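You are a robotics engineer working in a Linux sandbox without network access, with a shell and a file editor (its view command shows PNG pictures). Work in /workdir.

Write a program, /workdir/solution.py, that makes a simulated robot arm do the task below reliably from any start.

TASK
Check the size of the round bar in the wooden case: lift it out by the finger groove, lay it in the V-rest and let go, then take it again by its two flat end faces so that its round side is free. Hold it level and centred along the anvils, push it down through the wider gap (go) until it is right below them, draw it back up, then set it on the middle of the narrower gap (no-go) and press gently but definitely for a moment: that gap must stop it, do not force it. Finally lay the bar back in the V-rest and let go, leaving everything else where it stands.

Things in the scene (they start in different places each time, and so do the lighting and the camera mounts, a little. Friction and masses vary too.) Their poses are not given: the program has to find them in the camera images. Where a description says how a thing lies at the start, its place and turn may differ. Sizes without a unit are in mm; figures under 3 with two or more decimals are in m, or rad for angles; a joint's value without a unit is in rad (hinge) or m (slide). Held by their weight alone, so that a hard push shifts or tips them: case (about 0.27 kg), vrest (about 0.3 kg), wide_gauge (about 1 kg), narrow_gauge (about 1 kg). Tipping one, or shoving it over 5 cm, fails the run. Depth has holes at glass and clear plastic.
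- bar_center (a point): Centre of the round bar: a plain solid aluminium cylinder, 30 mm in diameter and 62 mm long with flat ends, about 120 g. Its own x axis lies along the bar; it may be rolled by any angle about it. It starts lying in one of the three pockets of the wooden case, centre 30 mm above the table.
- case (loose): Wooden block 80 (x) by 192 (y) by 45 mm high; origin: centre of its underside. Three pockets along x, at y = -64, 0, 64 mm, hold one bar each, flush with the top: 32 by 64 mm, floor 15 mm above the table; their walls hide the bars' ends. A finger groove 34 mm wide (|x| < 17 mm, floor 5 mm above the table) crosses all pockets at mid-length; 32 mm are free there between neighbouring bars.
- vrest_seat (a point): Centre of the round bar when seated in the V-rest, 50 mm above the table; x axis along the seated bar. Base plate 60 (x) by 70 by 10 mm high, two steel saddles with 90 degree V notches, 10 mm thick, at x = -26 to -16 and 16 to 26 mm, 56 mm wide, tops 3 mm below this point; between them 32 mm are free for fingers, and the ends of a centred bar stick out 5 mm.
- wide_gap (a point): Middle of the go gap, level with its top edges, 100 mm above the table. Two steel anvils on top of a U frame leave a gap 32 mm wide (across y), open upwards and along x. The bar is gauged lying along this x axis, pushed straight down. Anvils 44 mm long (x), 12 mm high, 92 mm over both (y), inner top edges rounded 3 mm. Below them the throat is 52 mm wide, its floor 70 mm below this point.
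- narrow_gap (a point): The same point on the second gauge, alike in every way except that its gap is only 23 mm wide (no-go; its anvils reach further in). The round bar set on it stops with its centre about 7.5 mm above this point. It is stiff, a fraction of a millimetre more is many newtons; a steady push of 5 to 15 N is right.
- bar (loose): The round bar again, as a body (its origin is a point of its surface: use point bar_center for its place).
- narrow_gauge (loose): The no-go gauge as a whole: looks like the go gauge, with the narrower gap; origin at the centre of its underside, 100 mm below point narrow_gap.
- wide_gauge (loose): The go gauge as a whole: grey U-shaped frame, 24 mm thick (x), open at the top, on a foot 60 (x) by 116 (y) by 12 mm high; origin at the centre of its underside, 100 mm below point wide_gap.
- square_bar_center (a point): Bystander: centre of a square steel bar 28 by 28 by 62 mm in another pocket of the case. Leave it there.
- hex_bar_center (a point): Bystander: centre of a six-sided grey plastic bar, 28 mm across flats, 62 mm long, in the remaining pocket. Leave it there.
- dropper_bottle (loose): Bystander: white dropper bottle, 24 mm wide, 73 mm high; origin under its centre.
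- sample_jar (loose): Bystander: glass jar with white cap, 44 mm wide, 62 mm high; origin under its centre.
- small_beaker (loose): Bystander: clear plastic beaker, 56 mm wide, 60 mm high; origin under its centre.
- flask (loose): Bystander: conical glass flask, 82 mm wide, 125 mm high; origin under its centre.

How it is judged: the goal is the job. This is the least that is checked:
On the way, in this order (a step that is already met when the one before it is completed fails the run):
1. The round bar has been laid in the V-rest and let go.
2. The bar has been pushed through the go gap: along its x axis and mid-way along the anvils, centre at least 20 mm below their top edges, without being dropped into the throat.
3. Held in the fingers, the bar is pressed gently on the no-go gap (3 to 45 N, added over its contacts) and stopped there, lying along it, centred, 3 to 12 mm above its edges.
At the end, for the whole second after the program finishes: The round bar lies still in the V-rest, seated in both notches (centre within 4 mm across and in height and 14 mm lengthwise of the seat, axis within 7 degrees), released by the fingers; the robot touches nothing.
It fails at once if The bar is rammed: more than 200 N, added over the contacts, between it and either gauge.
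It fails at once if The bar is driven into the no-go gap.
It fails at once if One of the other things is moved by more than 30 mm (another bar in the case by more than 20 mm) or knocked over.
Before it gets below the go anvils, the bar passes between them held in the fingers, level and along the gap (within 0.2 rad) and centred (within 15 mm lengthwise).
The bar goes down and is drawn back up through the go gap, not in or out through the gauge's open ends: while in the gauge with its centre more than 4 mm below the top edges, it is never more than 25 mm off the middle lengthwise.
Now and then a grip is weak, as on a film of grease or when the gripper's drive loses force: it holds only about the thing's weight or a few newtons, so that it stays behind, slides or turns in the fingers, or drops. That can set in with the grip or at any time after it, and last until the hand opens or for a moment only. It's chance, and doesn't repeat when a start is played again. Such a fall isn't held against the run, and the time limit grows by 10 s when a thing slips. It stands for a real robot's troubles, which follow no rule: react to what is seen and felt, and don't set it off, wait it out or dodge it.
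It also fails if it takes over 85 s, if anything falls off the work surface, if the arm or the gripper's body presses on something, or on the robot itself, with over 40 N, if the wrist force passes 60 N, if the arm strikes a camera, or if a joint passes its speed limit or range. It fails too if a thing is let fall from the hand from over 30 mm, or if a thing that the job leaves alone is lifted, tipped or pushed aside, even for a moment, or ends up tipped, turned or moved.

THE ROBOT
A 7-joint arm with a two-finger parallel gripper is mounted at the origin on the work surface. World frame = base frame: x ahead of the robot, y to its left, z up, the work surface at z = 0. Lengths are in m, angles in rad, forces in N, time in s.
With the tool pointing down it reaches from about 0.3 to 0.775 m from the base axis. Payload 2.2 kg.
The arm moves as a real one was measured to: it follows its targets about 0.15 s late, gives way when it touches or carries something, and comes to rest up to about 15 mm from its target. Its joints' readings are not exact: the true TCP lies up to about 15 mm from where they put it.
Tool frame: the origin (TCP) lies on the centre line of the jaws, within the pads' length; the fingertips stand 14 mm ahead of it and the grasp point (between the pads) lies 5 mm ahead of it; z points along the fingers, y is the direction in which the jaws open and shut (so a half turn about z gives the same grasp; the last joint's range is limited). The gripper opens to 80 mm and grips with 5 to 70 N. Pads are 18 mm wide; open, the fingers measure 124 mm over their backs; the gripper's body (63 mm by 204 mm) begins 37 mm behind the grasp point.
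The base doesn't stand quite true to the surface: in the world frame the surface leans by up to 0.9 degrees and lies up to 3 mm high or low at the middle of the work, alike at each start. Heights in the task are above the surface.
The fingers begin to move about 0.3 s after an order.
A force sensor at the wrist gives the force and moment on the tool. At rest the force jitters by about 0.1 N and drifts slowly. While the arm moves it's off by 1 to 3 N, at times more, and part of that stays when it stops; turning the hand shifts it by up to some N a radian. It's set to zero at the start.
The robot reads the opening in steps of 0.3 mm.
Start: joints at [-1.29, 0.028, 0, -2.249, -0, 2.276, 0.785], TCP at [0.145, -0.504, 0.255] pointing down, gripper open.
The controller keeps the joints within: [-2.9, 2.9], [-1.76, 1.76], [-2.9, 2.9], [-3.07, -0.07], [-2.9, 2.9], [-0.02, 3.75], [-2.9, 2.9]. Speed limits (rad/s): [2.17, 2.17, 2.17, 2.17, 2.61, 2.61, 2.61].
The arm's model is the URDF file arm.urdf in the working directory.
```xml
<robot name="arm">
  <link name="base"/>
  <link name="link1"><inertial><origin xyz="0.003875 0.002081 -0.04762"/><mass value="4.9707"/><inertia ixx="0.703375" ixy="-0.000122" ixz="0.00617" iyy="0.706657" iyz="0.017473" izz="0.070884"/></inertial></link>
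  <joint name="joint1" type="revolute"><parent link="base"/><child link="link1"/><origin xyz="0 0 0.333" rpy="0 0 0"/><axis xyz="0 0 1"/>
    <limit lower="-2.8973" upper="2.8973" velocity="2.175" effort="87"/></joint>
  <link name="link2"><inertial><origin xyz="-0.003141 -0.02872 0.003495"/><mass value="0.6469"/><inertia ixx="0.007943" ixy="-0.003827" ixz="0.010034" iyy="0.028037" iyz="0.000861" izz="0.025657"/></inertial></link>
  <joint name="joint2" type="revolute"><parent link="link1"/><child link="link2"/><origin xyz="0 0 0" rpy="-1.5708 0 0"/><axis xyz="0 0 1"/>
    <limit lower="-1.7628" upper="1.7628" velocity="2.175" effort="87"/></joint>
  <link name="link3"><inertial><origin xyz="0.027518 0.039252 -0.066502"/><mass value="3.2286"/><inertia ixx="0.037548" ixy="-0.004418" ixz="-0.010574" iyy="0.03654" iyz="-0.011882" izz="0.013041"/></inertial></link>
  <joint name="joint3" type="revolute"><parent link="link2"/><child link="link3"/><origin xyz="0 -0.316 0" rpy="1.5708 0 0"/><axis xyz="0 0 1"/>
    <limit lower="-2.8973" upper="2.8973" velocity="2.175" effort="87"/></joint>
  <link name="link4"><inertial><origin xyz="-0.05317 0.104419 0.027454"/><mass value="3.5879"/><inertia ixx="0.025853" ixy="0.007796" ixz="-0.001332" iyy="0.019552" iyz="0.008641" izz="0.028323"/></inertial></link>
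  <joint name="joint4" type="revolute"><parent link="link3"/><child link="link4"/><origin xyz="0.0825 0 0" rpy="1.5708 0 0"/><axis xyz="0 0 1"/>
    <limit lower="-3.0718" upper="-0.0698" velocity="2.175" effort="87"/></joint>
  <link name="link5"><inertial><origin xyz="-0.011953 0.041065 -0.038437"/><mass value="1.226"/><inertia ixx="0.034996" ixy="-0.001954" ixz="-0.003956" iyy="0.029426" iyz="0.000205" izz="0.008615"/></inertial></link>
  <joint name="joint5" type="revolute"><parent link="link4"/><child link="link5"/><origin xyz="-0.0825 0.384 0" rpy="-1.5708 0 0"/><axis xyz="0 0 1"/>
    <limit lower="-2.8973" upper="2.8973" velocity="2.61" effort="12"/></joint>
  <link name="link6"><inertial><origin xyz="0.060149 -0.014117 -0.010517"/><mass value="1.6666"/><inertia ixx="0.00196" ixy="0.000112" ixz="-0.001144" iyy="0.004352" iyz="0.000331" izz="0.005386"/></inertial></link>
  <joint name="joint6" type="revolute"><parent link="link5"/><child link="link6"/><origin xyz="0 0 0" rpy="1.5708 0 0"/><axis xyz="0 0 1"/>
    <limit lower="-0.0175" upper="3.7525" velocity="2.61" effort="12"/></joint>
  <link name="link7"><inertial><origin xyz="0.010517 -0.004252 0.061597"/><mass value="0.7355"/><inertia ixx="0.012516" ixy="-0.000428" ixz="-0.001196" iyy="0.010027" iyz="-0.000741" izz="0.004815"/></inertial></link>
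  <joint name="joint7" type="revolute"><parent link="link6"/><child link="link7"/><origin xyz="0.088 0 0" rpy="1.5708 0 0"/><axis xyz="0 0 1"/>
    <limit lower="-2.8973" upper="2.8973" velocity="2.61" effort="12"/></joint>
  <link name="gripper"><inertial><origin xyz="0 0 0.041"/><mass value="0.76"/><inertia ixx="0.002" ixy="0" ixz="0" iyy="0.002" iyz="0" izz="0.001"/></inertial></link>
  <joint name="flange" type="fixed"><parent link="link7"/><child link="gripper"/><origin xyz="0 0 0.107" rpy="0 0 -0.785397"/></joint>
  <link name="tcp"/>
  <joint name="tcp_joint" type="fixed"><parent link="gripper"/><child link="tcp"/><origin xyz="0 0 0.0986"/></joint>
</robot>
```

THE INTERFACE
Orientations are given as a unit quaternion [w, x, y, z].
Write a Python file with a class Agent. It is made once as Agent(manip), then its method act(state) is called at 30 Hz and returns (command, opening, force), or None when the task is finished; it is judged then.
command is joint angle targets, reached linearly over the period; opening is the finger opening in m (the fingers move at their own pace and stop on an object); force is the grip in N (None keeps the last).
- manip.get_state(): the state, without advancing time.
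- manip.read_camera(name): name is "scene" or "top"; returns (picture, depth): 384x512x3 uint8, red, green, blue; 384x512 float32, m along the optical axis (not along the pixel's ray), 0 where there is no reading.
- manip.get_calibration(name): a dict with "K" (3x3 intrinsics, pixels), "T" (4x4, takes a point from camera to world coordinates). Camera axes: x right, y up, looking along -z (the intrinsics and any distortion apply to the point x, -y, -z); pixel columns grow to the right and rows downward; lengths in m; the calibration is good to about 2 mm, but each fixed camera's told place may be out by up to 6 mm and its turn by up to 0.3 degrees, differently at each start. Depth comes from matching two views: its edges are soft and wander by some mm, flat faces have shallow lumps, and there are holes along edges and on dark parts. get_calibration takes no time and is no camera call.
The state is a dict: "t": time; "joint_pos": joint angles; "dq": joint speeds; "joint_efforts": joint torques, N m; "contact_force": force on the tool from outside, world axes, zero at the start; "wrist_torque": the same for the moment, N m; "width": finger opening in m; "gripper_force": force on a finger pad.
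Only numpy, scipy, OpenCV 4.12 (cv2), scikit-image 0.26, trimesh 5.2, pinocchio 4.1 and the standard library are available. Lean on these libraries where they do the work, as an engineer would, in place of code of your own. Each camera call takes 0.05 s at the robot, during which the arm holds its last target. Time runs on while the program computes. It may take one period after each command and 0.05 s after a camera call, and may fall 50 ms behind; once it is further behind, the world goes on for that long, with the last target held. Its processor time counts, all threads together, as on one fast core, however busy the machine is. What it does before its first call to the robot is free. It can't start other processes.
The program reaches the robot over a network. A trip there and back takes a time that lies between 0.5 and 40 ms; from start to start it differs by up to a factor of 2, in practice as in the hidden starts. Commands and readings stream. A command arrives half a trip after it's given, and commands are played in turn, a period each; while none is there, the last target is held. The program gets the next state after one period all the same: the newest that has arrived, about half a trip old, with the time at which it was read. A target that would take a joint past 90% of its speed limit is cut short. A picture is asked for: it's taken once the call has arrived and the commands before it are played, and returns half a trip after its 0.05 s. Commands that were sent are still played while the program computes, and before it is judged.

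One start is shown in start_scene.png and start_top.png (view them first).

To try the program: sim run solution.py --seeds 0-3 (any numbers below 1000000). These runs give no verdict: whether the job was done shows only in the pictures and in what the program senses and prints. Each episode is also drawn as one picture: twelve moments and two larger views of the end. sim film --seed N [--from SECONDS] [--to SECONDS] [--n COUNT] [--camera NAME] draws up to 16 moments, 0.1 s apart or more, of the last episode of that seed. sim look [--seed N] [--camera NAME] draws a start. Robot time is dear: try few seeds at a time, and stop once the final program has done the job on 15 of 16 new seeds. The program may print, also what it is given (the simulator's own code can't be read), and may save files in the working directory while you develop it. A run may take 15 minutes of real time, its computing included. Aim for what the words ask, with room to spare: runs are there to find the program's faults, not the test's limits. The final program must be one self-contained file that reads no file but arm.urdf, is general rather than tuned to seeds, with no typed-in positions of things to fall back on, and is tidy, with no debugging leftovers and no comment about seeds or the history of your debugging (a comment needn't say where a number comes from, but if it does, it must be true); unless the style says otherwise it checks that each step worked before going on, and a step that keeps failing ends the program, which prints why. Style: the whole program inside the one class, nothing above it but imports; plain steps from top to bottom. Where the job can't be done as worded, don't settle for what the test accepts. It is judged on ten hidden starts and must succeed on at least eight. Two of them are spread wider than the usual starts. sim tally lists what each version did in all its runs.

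View /workdir/start_scene.png

View /workdir/start_top.png

```bash
cd /workdir; ls -la; sim --help; nproc; python -V; cat arm.urdf | head -5
```

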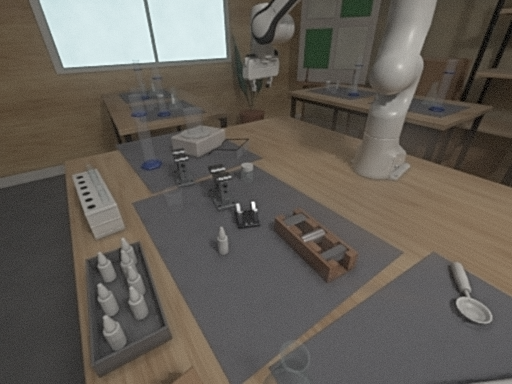

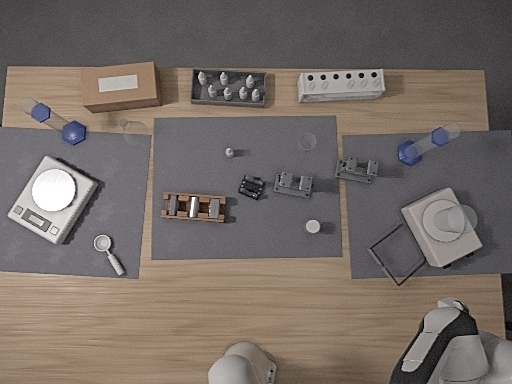

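```text
total 600
drwxr-xr-x  3 agent agent   4096 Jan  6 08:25 .
drwxr-xr-x 23 root  root    4096 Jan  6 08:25 ..
-rw-r--r--  1 agent agent   3571 Jan  1  1970 arm.urdf
drwxr-xr-x  2 agent agent   4096 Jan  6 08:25 pics
-rw-r--r--  1 agent agent 296969 Jan  1  1970 start_scene.png
-rw-r--r--  1 agent agent 295695 Jan  1  1970 start_top.png
usage: sim [-h] {run,look,film,tally} ...

positional arguments:
  {run,look,film,tally}

options:
  -h, --help            show this help message and exit
4
Python 3.13.15
<robot name="arm">
  <link name="base"/>
  <link name="link1"><inertial><origin xyz="0.003875 0.002081 -0.04762"/><mass value="4.9707"/><inertia ixx="0.703375" ixy="-0.000122" ixz="0.00617" iyy="0.706657" iyz="0.017473" izz="0.070884"/></inertial></link>
  <joint name="joint1" type="revolute"><parent link="base"/><child link="link1"/><origin xyz="0 0 0.333" rpy="0 0 0"/><axis xyz="0 0 1"/>
    <limit lower="-2.8973" upper="2.8973" velocity="2.175" effort="87"/></joint>
```

```bash
cd /workdir; for c in run look film tally; do sim $c --help; done; ls pics; sim tally; python -c "
import cv2
for n in ['scene','top']:
    print(cv2.imread(f'start_{n}.png').shape)"; pip list 2>/dev/null
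```

```text
usage: sim run [-h] [--seeds SEEDS] [--film] program

positional arguments:
  program

options:
  -h, --help     show this help message and exit
  --seeds SEEDS
  --film
usage: sim look [-h] [--seed SEED] [--camera CAMERA]

options:
  -h, --help       show this help message and exit
  --seed SEED
  --camera CAMERA
usage: sim film [-h] [--seed SEED] [--from START] [--to STOP] [--n N]
                [--camera CAMERA]

options:
  -h, --help       show this help message and exit
  --seed SEED
  --from START
  --to STOP
  --n N
  --camera CAMERA
usage: sim tally [-h] [program]

positional arguments:
  program

options:
  -h, --help  show this help message and exit
no runs yet
(384, 512, 3)
(384, 512, 3)
```

```bash
cd /workdir; mkdir -p dev data; cat > dev/cap.py <<'E'
import numpy as np, time, os, pickle
class Agent:
    def __init__(s, m):
        s.m=m
    def act(s, st):
        m=s.m; d={}
        print(st)
        for n in ['top','scene']:
            d[n]=dict(cal=m.get_calibration(n), fr=[m.read_camera(n) for i in range(6)])
            print(d[n]['cal'])
        print(m.get_state()['t'], os.getcwd())
        k=len([f for f in os.listdir('/workdir/data') if f.startswith('cap')])
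        pickle.dump(d,open(f'/workdir/data/cap_{time.time():.3f}.pk','wb'))
        return None
E
time sim run dev/cap.py --seeds 0-5; ls data pics
```

```text
seed 0: ran (1.99 s)
  peaks (forces smoothed over 0.04 s; joint_speed as a share of its limit): {'wrist_N': 0.05, 'joint_speed': 0.0}
  printed:
    {'t': 0.0, 'joint_pos': array([-1.29010644e+00,  3.15584928e-02,  1.12875636e-04, -2.24821573e+00,
           -5.02901747e-06,  2.27638162e+00,  7.85412730e-01]), 'dq': array([-0.00307467, -0.00073191, -0.00308426,  0.0003046 ,  0.00138046,
            0.00457469,  0.00020044]), 'joint_efforts': array([ -0.18357779, -30.00126702,  -0.11913259,  21.39036452,
             0.47457393,   2.41008775,  -0.08868143]), 'contact_force': array([0., 0., 0.]), 'wrist_torque': array([-0.00170309, -0.00110162, -0.00256172]), 'gripper_force': 0.0, 'width': 0.08063999999999999}
    {'K': array([[381.59851471,   0.        , 251.77011573],
           [  0.        , 381.59851471, 186.594037  ],
           [  0.        ,   0.        ,   1.        ]]), 'T': array([[-0.00732848,  0.99225914, -0.12396814,  0.38384481],
           [-0.99995898, -0.00793162, -0.00437245, -0.02388211],
           [-0.00532187,  0.12393101,  0.99227657,  1.21980865],
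           [ 0.        ,  0.        ,  0.        ,  1.        ]])}
    {'K': array([[254.79260575,   0.        , 252.63587361],
           [  0.        , 254.79260575, 191.39576937],
           [  0.        ,   0.        ,   1.        ]]), 'T': array([[-0.83640525, -0.30494159,  0.45545239,  0.82606246],
           [ 0.54803023, -0.47957658,  0.68532414,  0.46834959],
           [ 0.00944047,  0.82281039,  0.56823758,  0.47032985],
           [ 0.        ,  0.        ,  0.        ,  1.        ]])}
    0.6917 /workdir
seed 1: ran (2.02 s)
  peaks (forces smoothed over 0.04 s; joint_speed as a share of its limit): {'wrist_N': 0.05, 'joint_speed': 0.0}
  printed:
    {'t': 0.0, 'joint_pos': array([-1.29009834e+00,  3.15659183e-02,  1.01576001e-04, -2.24822379e+00,
           -2.74016493e-06,  2.27640306e+00,  7.85396715e-01]), 'dq': array([-0.00263099,  0.00039487,  0.00270437,  0.00292937,  0.00176131,
            0.00227166,  0.00106968]), 'joint_efforts': array([ -0.18112201, -29.98299369,  -0.11034793,  21.41211688,
             0.49085158,   2.41710599,  -0.08896754]), 'contact_force': array([0., 0., 0.]), 'wrist_torque': array([ 0.00252793, -0.00578379,  0.00171119]), 'gripper_force': 0.0, 'width': 0.08063999999999999}
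    {'K': array([[381.59851471,   0.        , 251.77011573],
           [  0.        , 381.59851471, 186.594037  ],
           [  0.        ,   0.        ,   1.        ]]), 'T': array([[-0.02000617,  0.99089867, -0.13311488,  0.36626411],
           [-0.99974296, -0.02124736, -0.00791008, -0.01346199],
           [-0.01066642,  0.13292242,  0.99106905,  1.24088181],
           [ 0.        ,  0.        ,  0.        ,  1.        ]])}
    {'K': array([[254.79260575,   0.        , 252.63587361],
           [  0.        , 254.79260575, 191.39576937],
           [  0.        ,   0.        ,   1.        ]]), 'T': array([[-0.81589034, -0.31324981,  0.48600155,  0.82899216],
           [ 0.57815738, -0.45295433,  0.67865044,  0.44721401],
           [ 0.00754938,  0.83468972,  0.55066876,  0.43181149],
           [ 0.        ,  0.        ,  0.        ,  1.        ]])}
    0.725 /workdir
seed 2: ran (2.06 s)
  peaks (forces smoothed over 0.04 s; joint_speed as a share of its limit): {'wrist_N': 0.05, 'joint_speed': 0.0}
  printed:
    {'t': 0.0, 'joint_pos': array([-1.29008743e+00,  3.15661957e-02,  1.06787191e-04, -2.24821648e+00,
           -1.15554746e-05,  2.27640956e+00,  7.85402114e-01]), 'dq': array([ 0.00185075,  0.00160543,  0.00124676, -0.00190733,  0.00138677,
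            0.00072354,  0.0001318 ]), 'joint_efforts': array([ -0.18390745, -29.99976653,  -0.13765888,  21.3901652 ,
             0.47958011,   2.41132794,  -0.10844693]), 'contact_force': array([0., 0., 0.]), 'wrist_torque': array([ 0.00063665,  0.00332145, -0.00180899]), 'gripper_force': 0.0, 'width': 0.08063999999999999}
    {'K': array([[381.59851471,   0.        , 251.77011573],
           [  0.        , 381.59851471, 186.594037  ],
           [  0.        ,   0.        ,   1.        ]]), 'T': array([[ 0.01443593,  0.99159147, -0.1286    ,  0.37767439],
           [-0.99970704,  0.01681225,  0.01741198,  0.00345431],
           [ 0.01942763,  0.12831097,  0.99154368,  1.24635424],
           [ 0.        ,  0.        ,  0.        ,  1.        ]])}
    {'K': array([[254.79260575,   0.        , 252.63587361],
           [  0.        , 254.79260575, 191.39576937],
           [  0.        ,   0.        ,   1.        ]]), 'T': array([[-0.83167817, -0.31827912,  0.45498331,  0.84542102],
           [ 0.55485264, -0.44507428,  0.70288508,  0.47460907],
           [-0.02121227,  0.83702287,  0.54675657,  0.45621255],
           [ 0.        ,  0.        ,  0.        ,  1.        ]])}
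    0.75 /workdir
seed 3: ran (2.01 s)
  peaks (forces smoothed over 0.04 s; joint_speed as a share of its limit): {'wrist_N': 0.05, 'joint_speed': 0.0}
  printed:
    {'t': 0.0, 'joint_pos': array([-1.29009529e+00,  3.15647378e-02,  9.86944774e-05, -2.24821740e+00,
            8.16492065e-06,  2.27639879e+00,  7.85404669e-01]), 'dq': array([ 2.67011338e-04,  2.20423814e-03, -1.17025126e-03, -1.20090633e-03,
           -8.31788934e-05, -1.87745932e-03, -2.63863452e-04]), 'joint_efforts': array([ -0.16535525, -29.99196319,  -0.12811857,  21.37347703,
             0.47910503,   2.42193424,  -0.08515382]), 'contact_force': array([0., 0., 0.]), 'wrist_torque': array([-0.00168245, -0.00233891, -0.0035766 ]), 'gripper_force': 0.0, 'width': 0.08063999999999999}
    {'K': array([[381.59851471,   0.        , 251.77011573],
           [  0.        , 381.59851471, 186.594037  ],
           [  0.        ,   0.        ,   1.        ]]), 'T': array([[ 0.02337331,  0.99487414, -0.09838256,  0.39070102],
           [-0.9996129 ,  0.02177173, -0.01732151, -0.01335026],
           [-0.01509077,  0.09874934,  0.99499791,  1.24718918],
           [ 0.        ,  0.        ,  0.        ,  1.        ]])}
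    {'K': array([[254.79260575,   0.        , 252.63587361],
           [  0.        , 254.79260575, 191.39576937],
           [  0.        ,   0.        ,   1.        ]]), 'T': array([[-0.82726969, -0.31722268,  0.46367513,  0.84464053],
           [ 0.56177334, -0.45832942,  0.68872699,  0.45915953],
           [-0.00596386,  0.83024329,  0.55736928,  0.45737293],
           [ 0.        ,  0.        ,  0.        ,  1.        ]])}
    0.7083 /workdir
seed 4: ran (1.99 s)
  peaks (forces smoothed over 0.04 s; joint_speed as a share of its limit): {'wrist_N': 0.05, 'joint_speed': 0.0}
  printed:
    {'t': 0.0, 'joint_pos': array([-1.29009643e+00,  3.15662595e-02,  1.04499188e-04, -2.24821091e+00,
           -1.04999006e-06,  2.27639823e+00,  7.85387086e-01]), 'dq': array([-0.00091783, -0.00082269, -0.00196441,  0.00102016,  0.00108048,
           -0.00063914, -0.00027173]), 'joint_efforts': array([ -0.17734975, -30.01455523,  -0.13479624,  21.39351632,
             0.47079227,   2.43538441,  -0.11287364]), 'contact_force': array([0., 0., 0.]), 'wrist_torque': array([ 0.00664323, -0.00477145,  0.00713407]), 'gripper_force': 0.0, 'width': 0.08063999999999999}
    {'K': array([[381.59851471,   0.        , 251.77011573],
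           [  0.        , 381.59851471, 186.594037  ],
           [  0.        ,   0.        ,   1.        ]]), 'T': array([[ 0.01202032,  0.9906844 , -0.13564638,  0.36730833],
           [-0.99969709,  0.00899286, -0.02290953, -0.02658908],
           [-0.02147627,  0.13588067,  0.99049241,  1.2441795 ],
           [ 0.        ,  0.        ,  0.        ,  1.        ]])}
    {'K': array([[254.79260575,   0.        , 252.63587361],
           [  0.        , 254.79260575, 191.39576937],
           [  0.        ,   0.        ,   1.        ]]), 'T': array([[-0.81012736, -0.31802433,  0.4924979 ,  0.84221284],
           [ 0.58623073, -0.43197832,  0.68536725,  0.48424439],
           [-0.00521504,  0.84395216,  0.53639309,  0.45718617],
           [ 0.        ,  0.        ,  0.        ,  1.        ]])}
    0.6917 /workdir
seed 5: ran (2.06 s)
  peaks (forces smoothed over 0.04 s; joint_speed as a share of its limit): {'wrist_N': 0.05, 'joint_speed': 0.0}
  printed:
    {'t': 0.0, 'joint_pos': array([-1.29009468e+00,  3.15576681e-02,  1.02392367e-04, -2.24822976e+00,
            4.89205984e-07,  2.27638805e+00,  7.85384632e-01]), 'dq': array([-0.00152877, -0.00216484,  0.00035114,  0.0002573 ,  0.0012542 ,
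           -0.00385803, -0.00203084]), 'joint_efforts': array([ -0.16972799, -30.01899351,  -0.11804844,  21.36506592,
             0.4674948 ,   2.40678979,  -0.08122436]), 'contact_force': array([0., 0., 0.]), 'wrist_torque': array([-0.00056143,  0.00150277,  0.00240896]), 'gripper_force': 0.0, 'width': 0.08063999999999999}
    {'K': array([[381.59851471,   0.        , 251.77011573],
           [  0.        , 381.59851471, 186.594037  ],
           [  0.        ,   0.        ,   1.        ]]), 'T': array([[-0.01619748,  0.99271944, -0.11935562,  0.37624886],
           [-0.99982097, -0.01491319,  0.0116456 , -0.00155466],
           [ 0.00978084,  0.11952288,  0.99278327,  1.2320648 ],
           [ 0.        ,  0.        ,  0.        ,  1.        ]])}
    {'K': array([[254.79260575,   0.        , 252.63587361],
           [  0.        , 254.79260575, 191.39576937],
           [  0.        ,   0.        ,   1.        ]]), 'T': array([[-0.85149817, -0.2713946 ,  0.44866005,  0.83244431],
           [ 0.52390907, -0.47571946,  0.70654814,  0.4562472 ],
           [ 0.02168297,  0.83668152,  0.54726034,  0.45613813],
           [ 0.        ,  0.        ,  0.        ,  1.        ]])}
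    0.75 /workdir
6 run
data:
cap_1799223938.345.pk
cap_1799223938.557.pk
cap_1799223938.658.pk
cap_1799223938.692.pk
cap_1799223944.232.pk
cap_1799223944.377.pk

pics:

real	0m13.299s
user	0m0.018s
sys	0m0.007s
```

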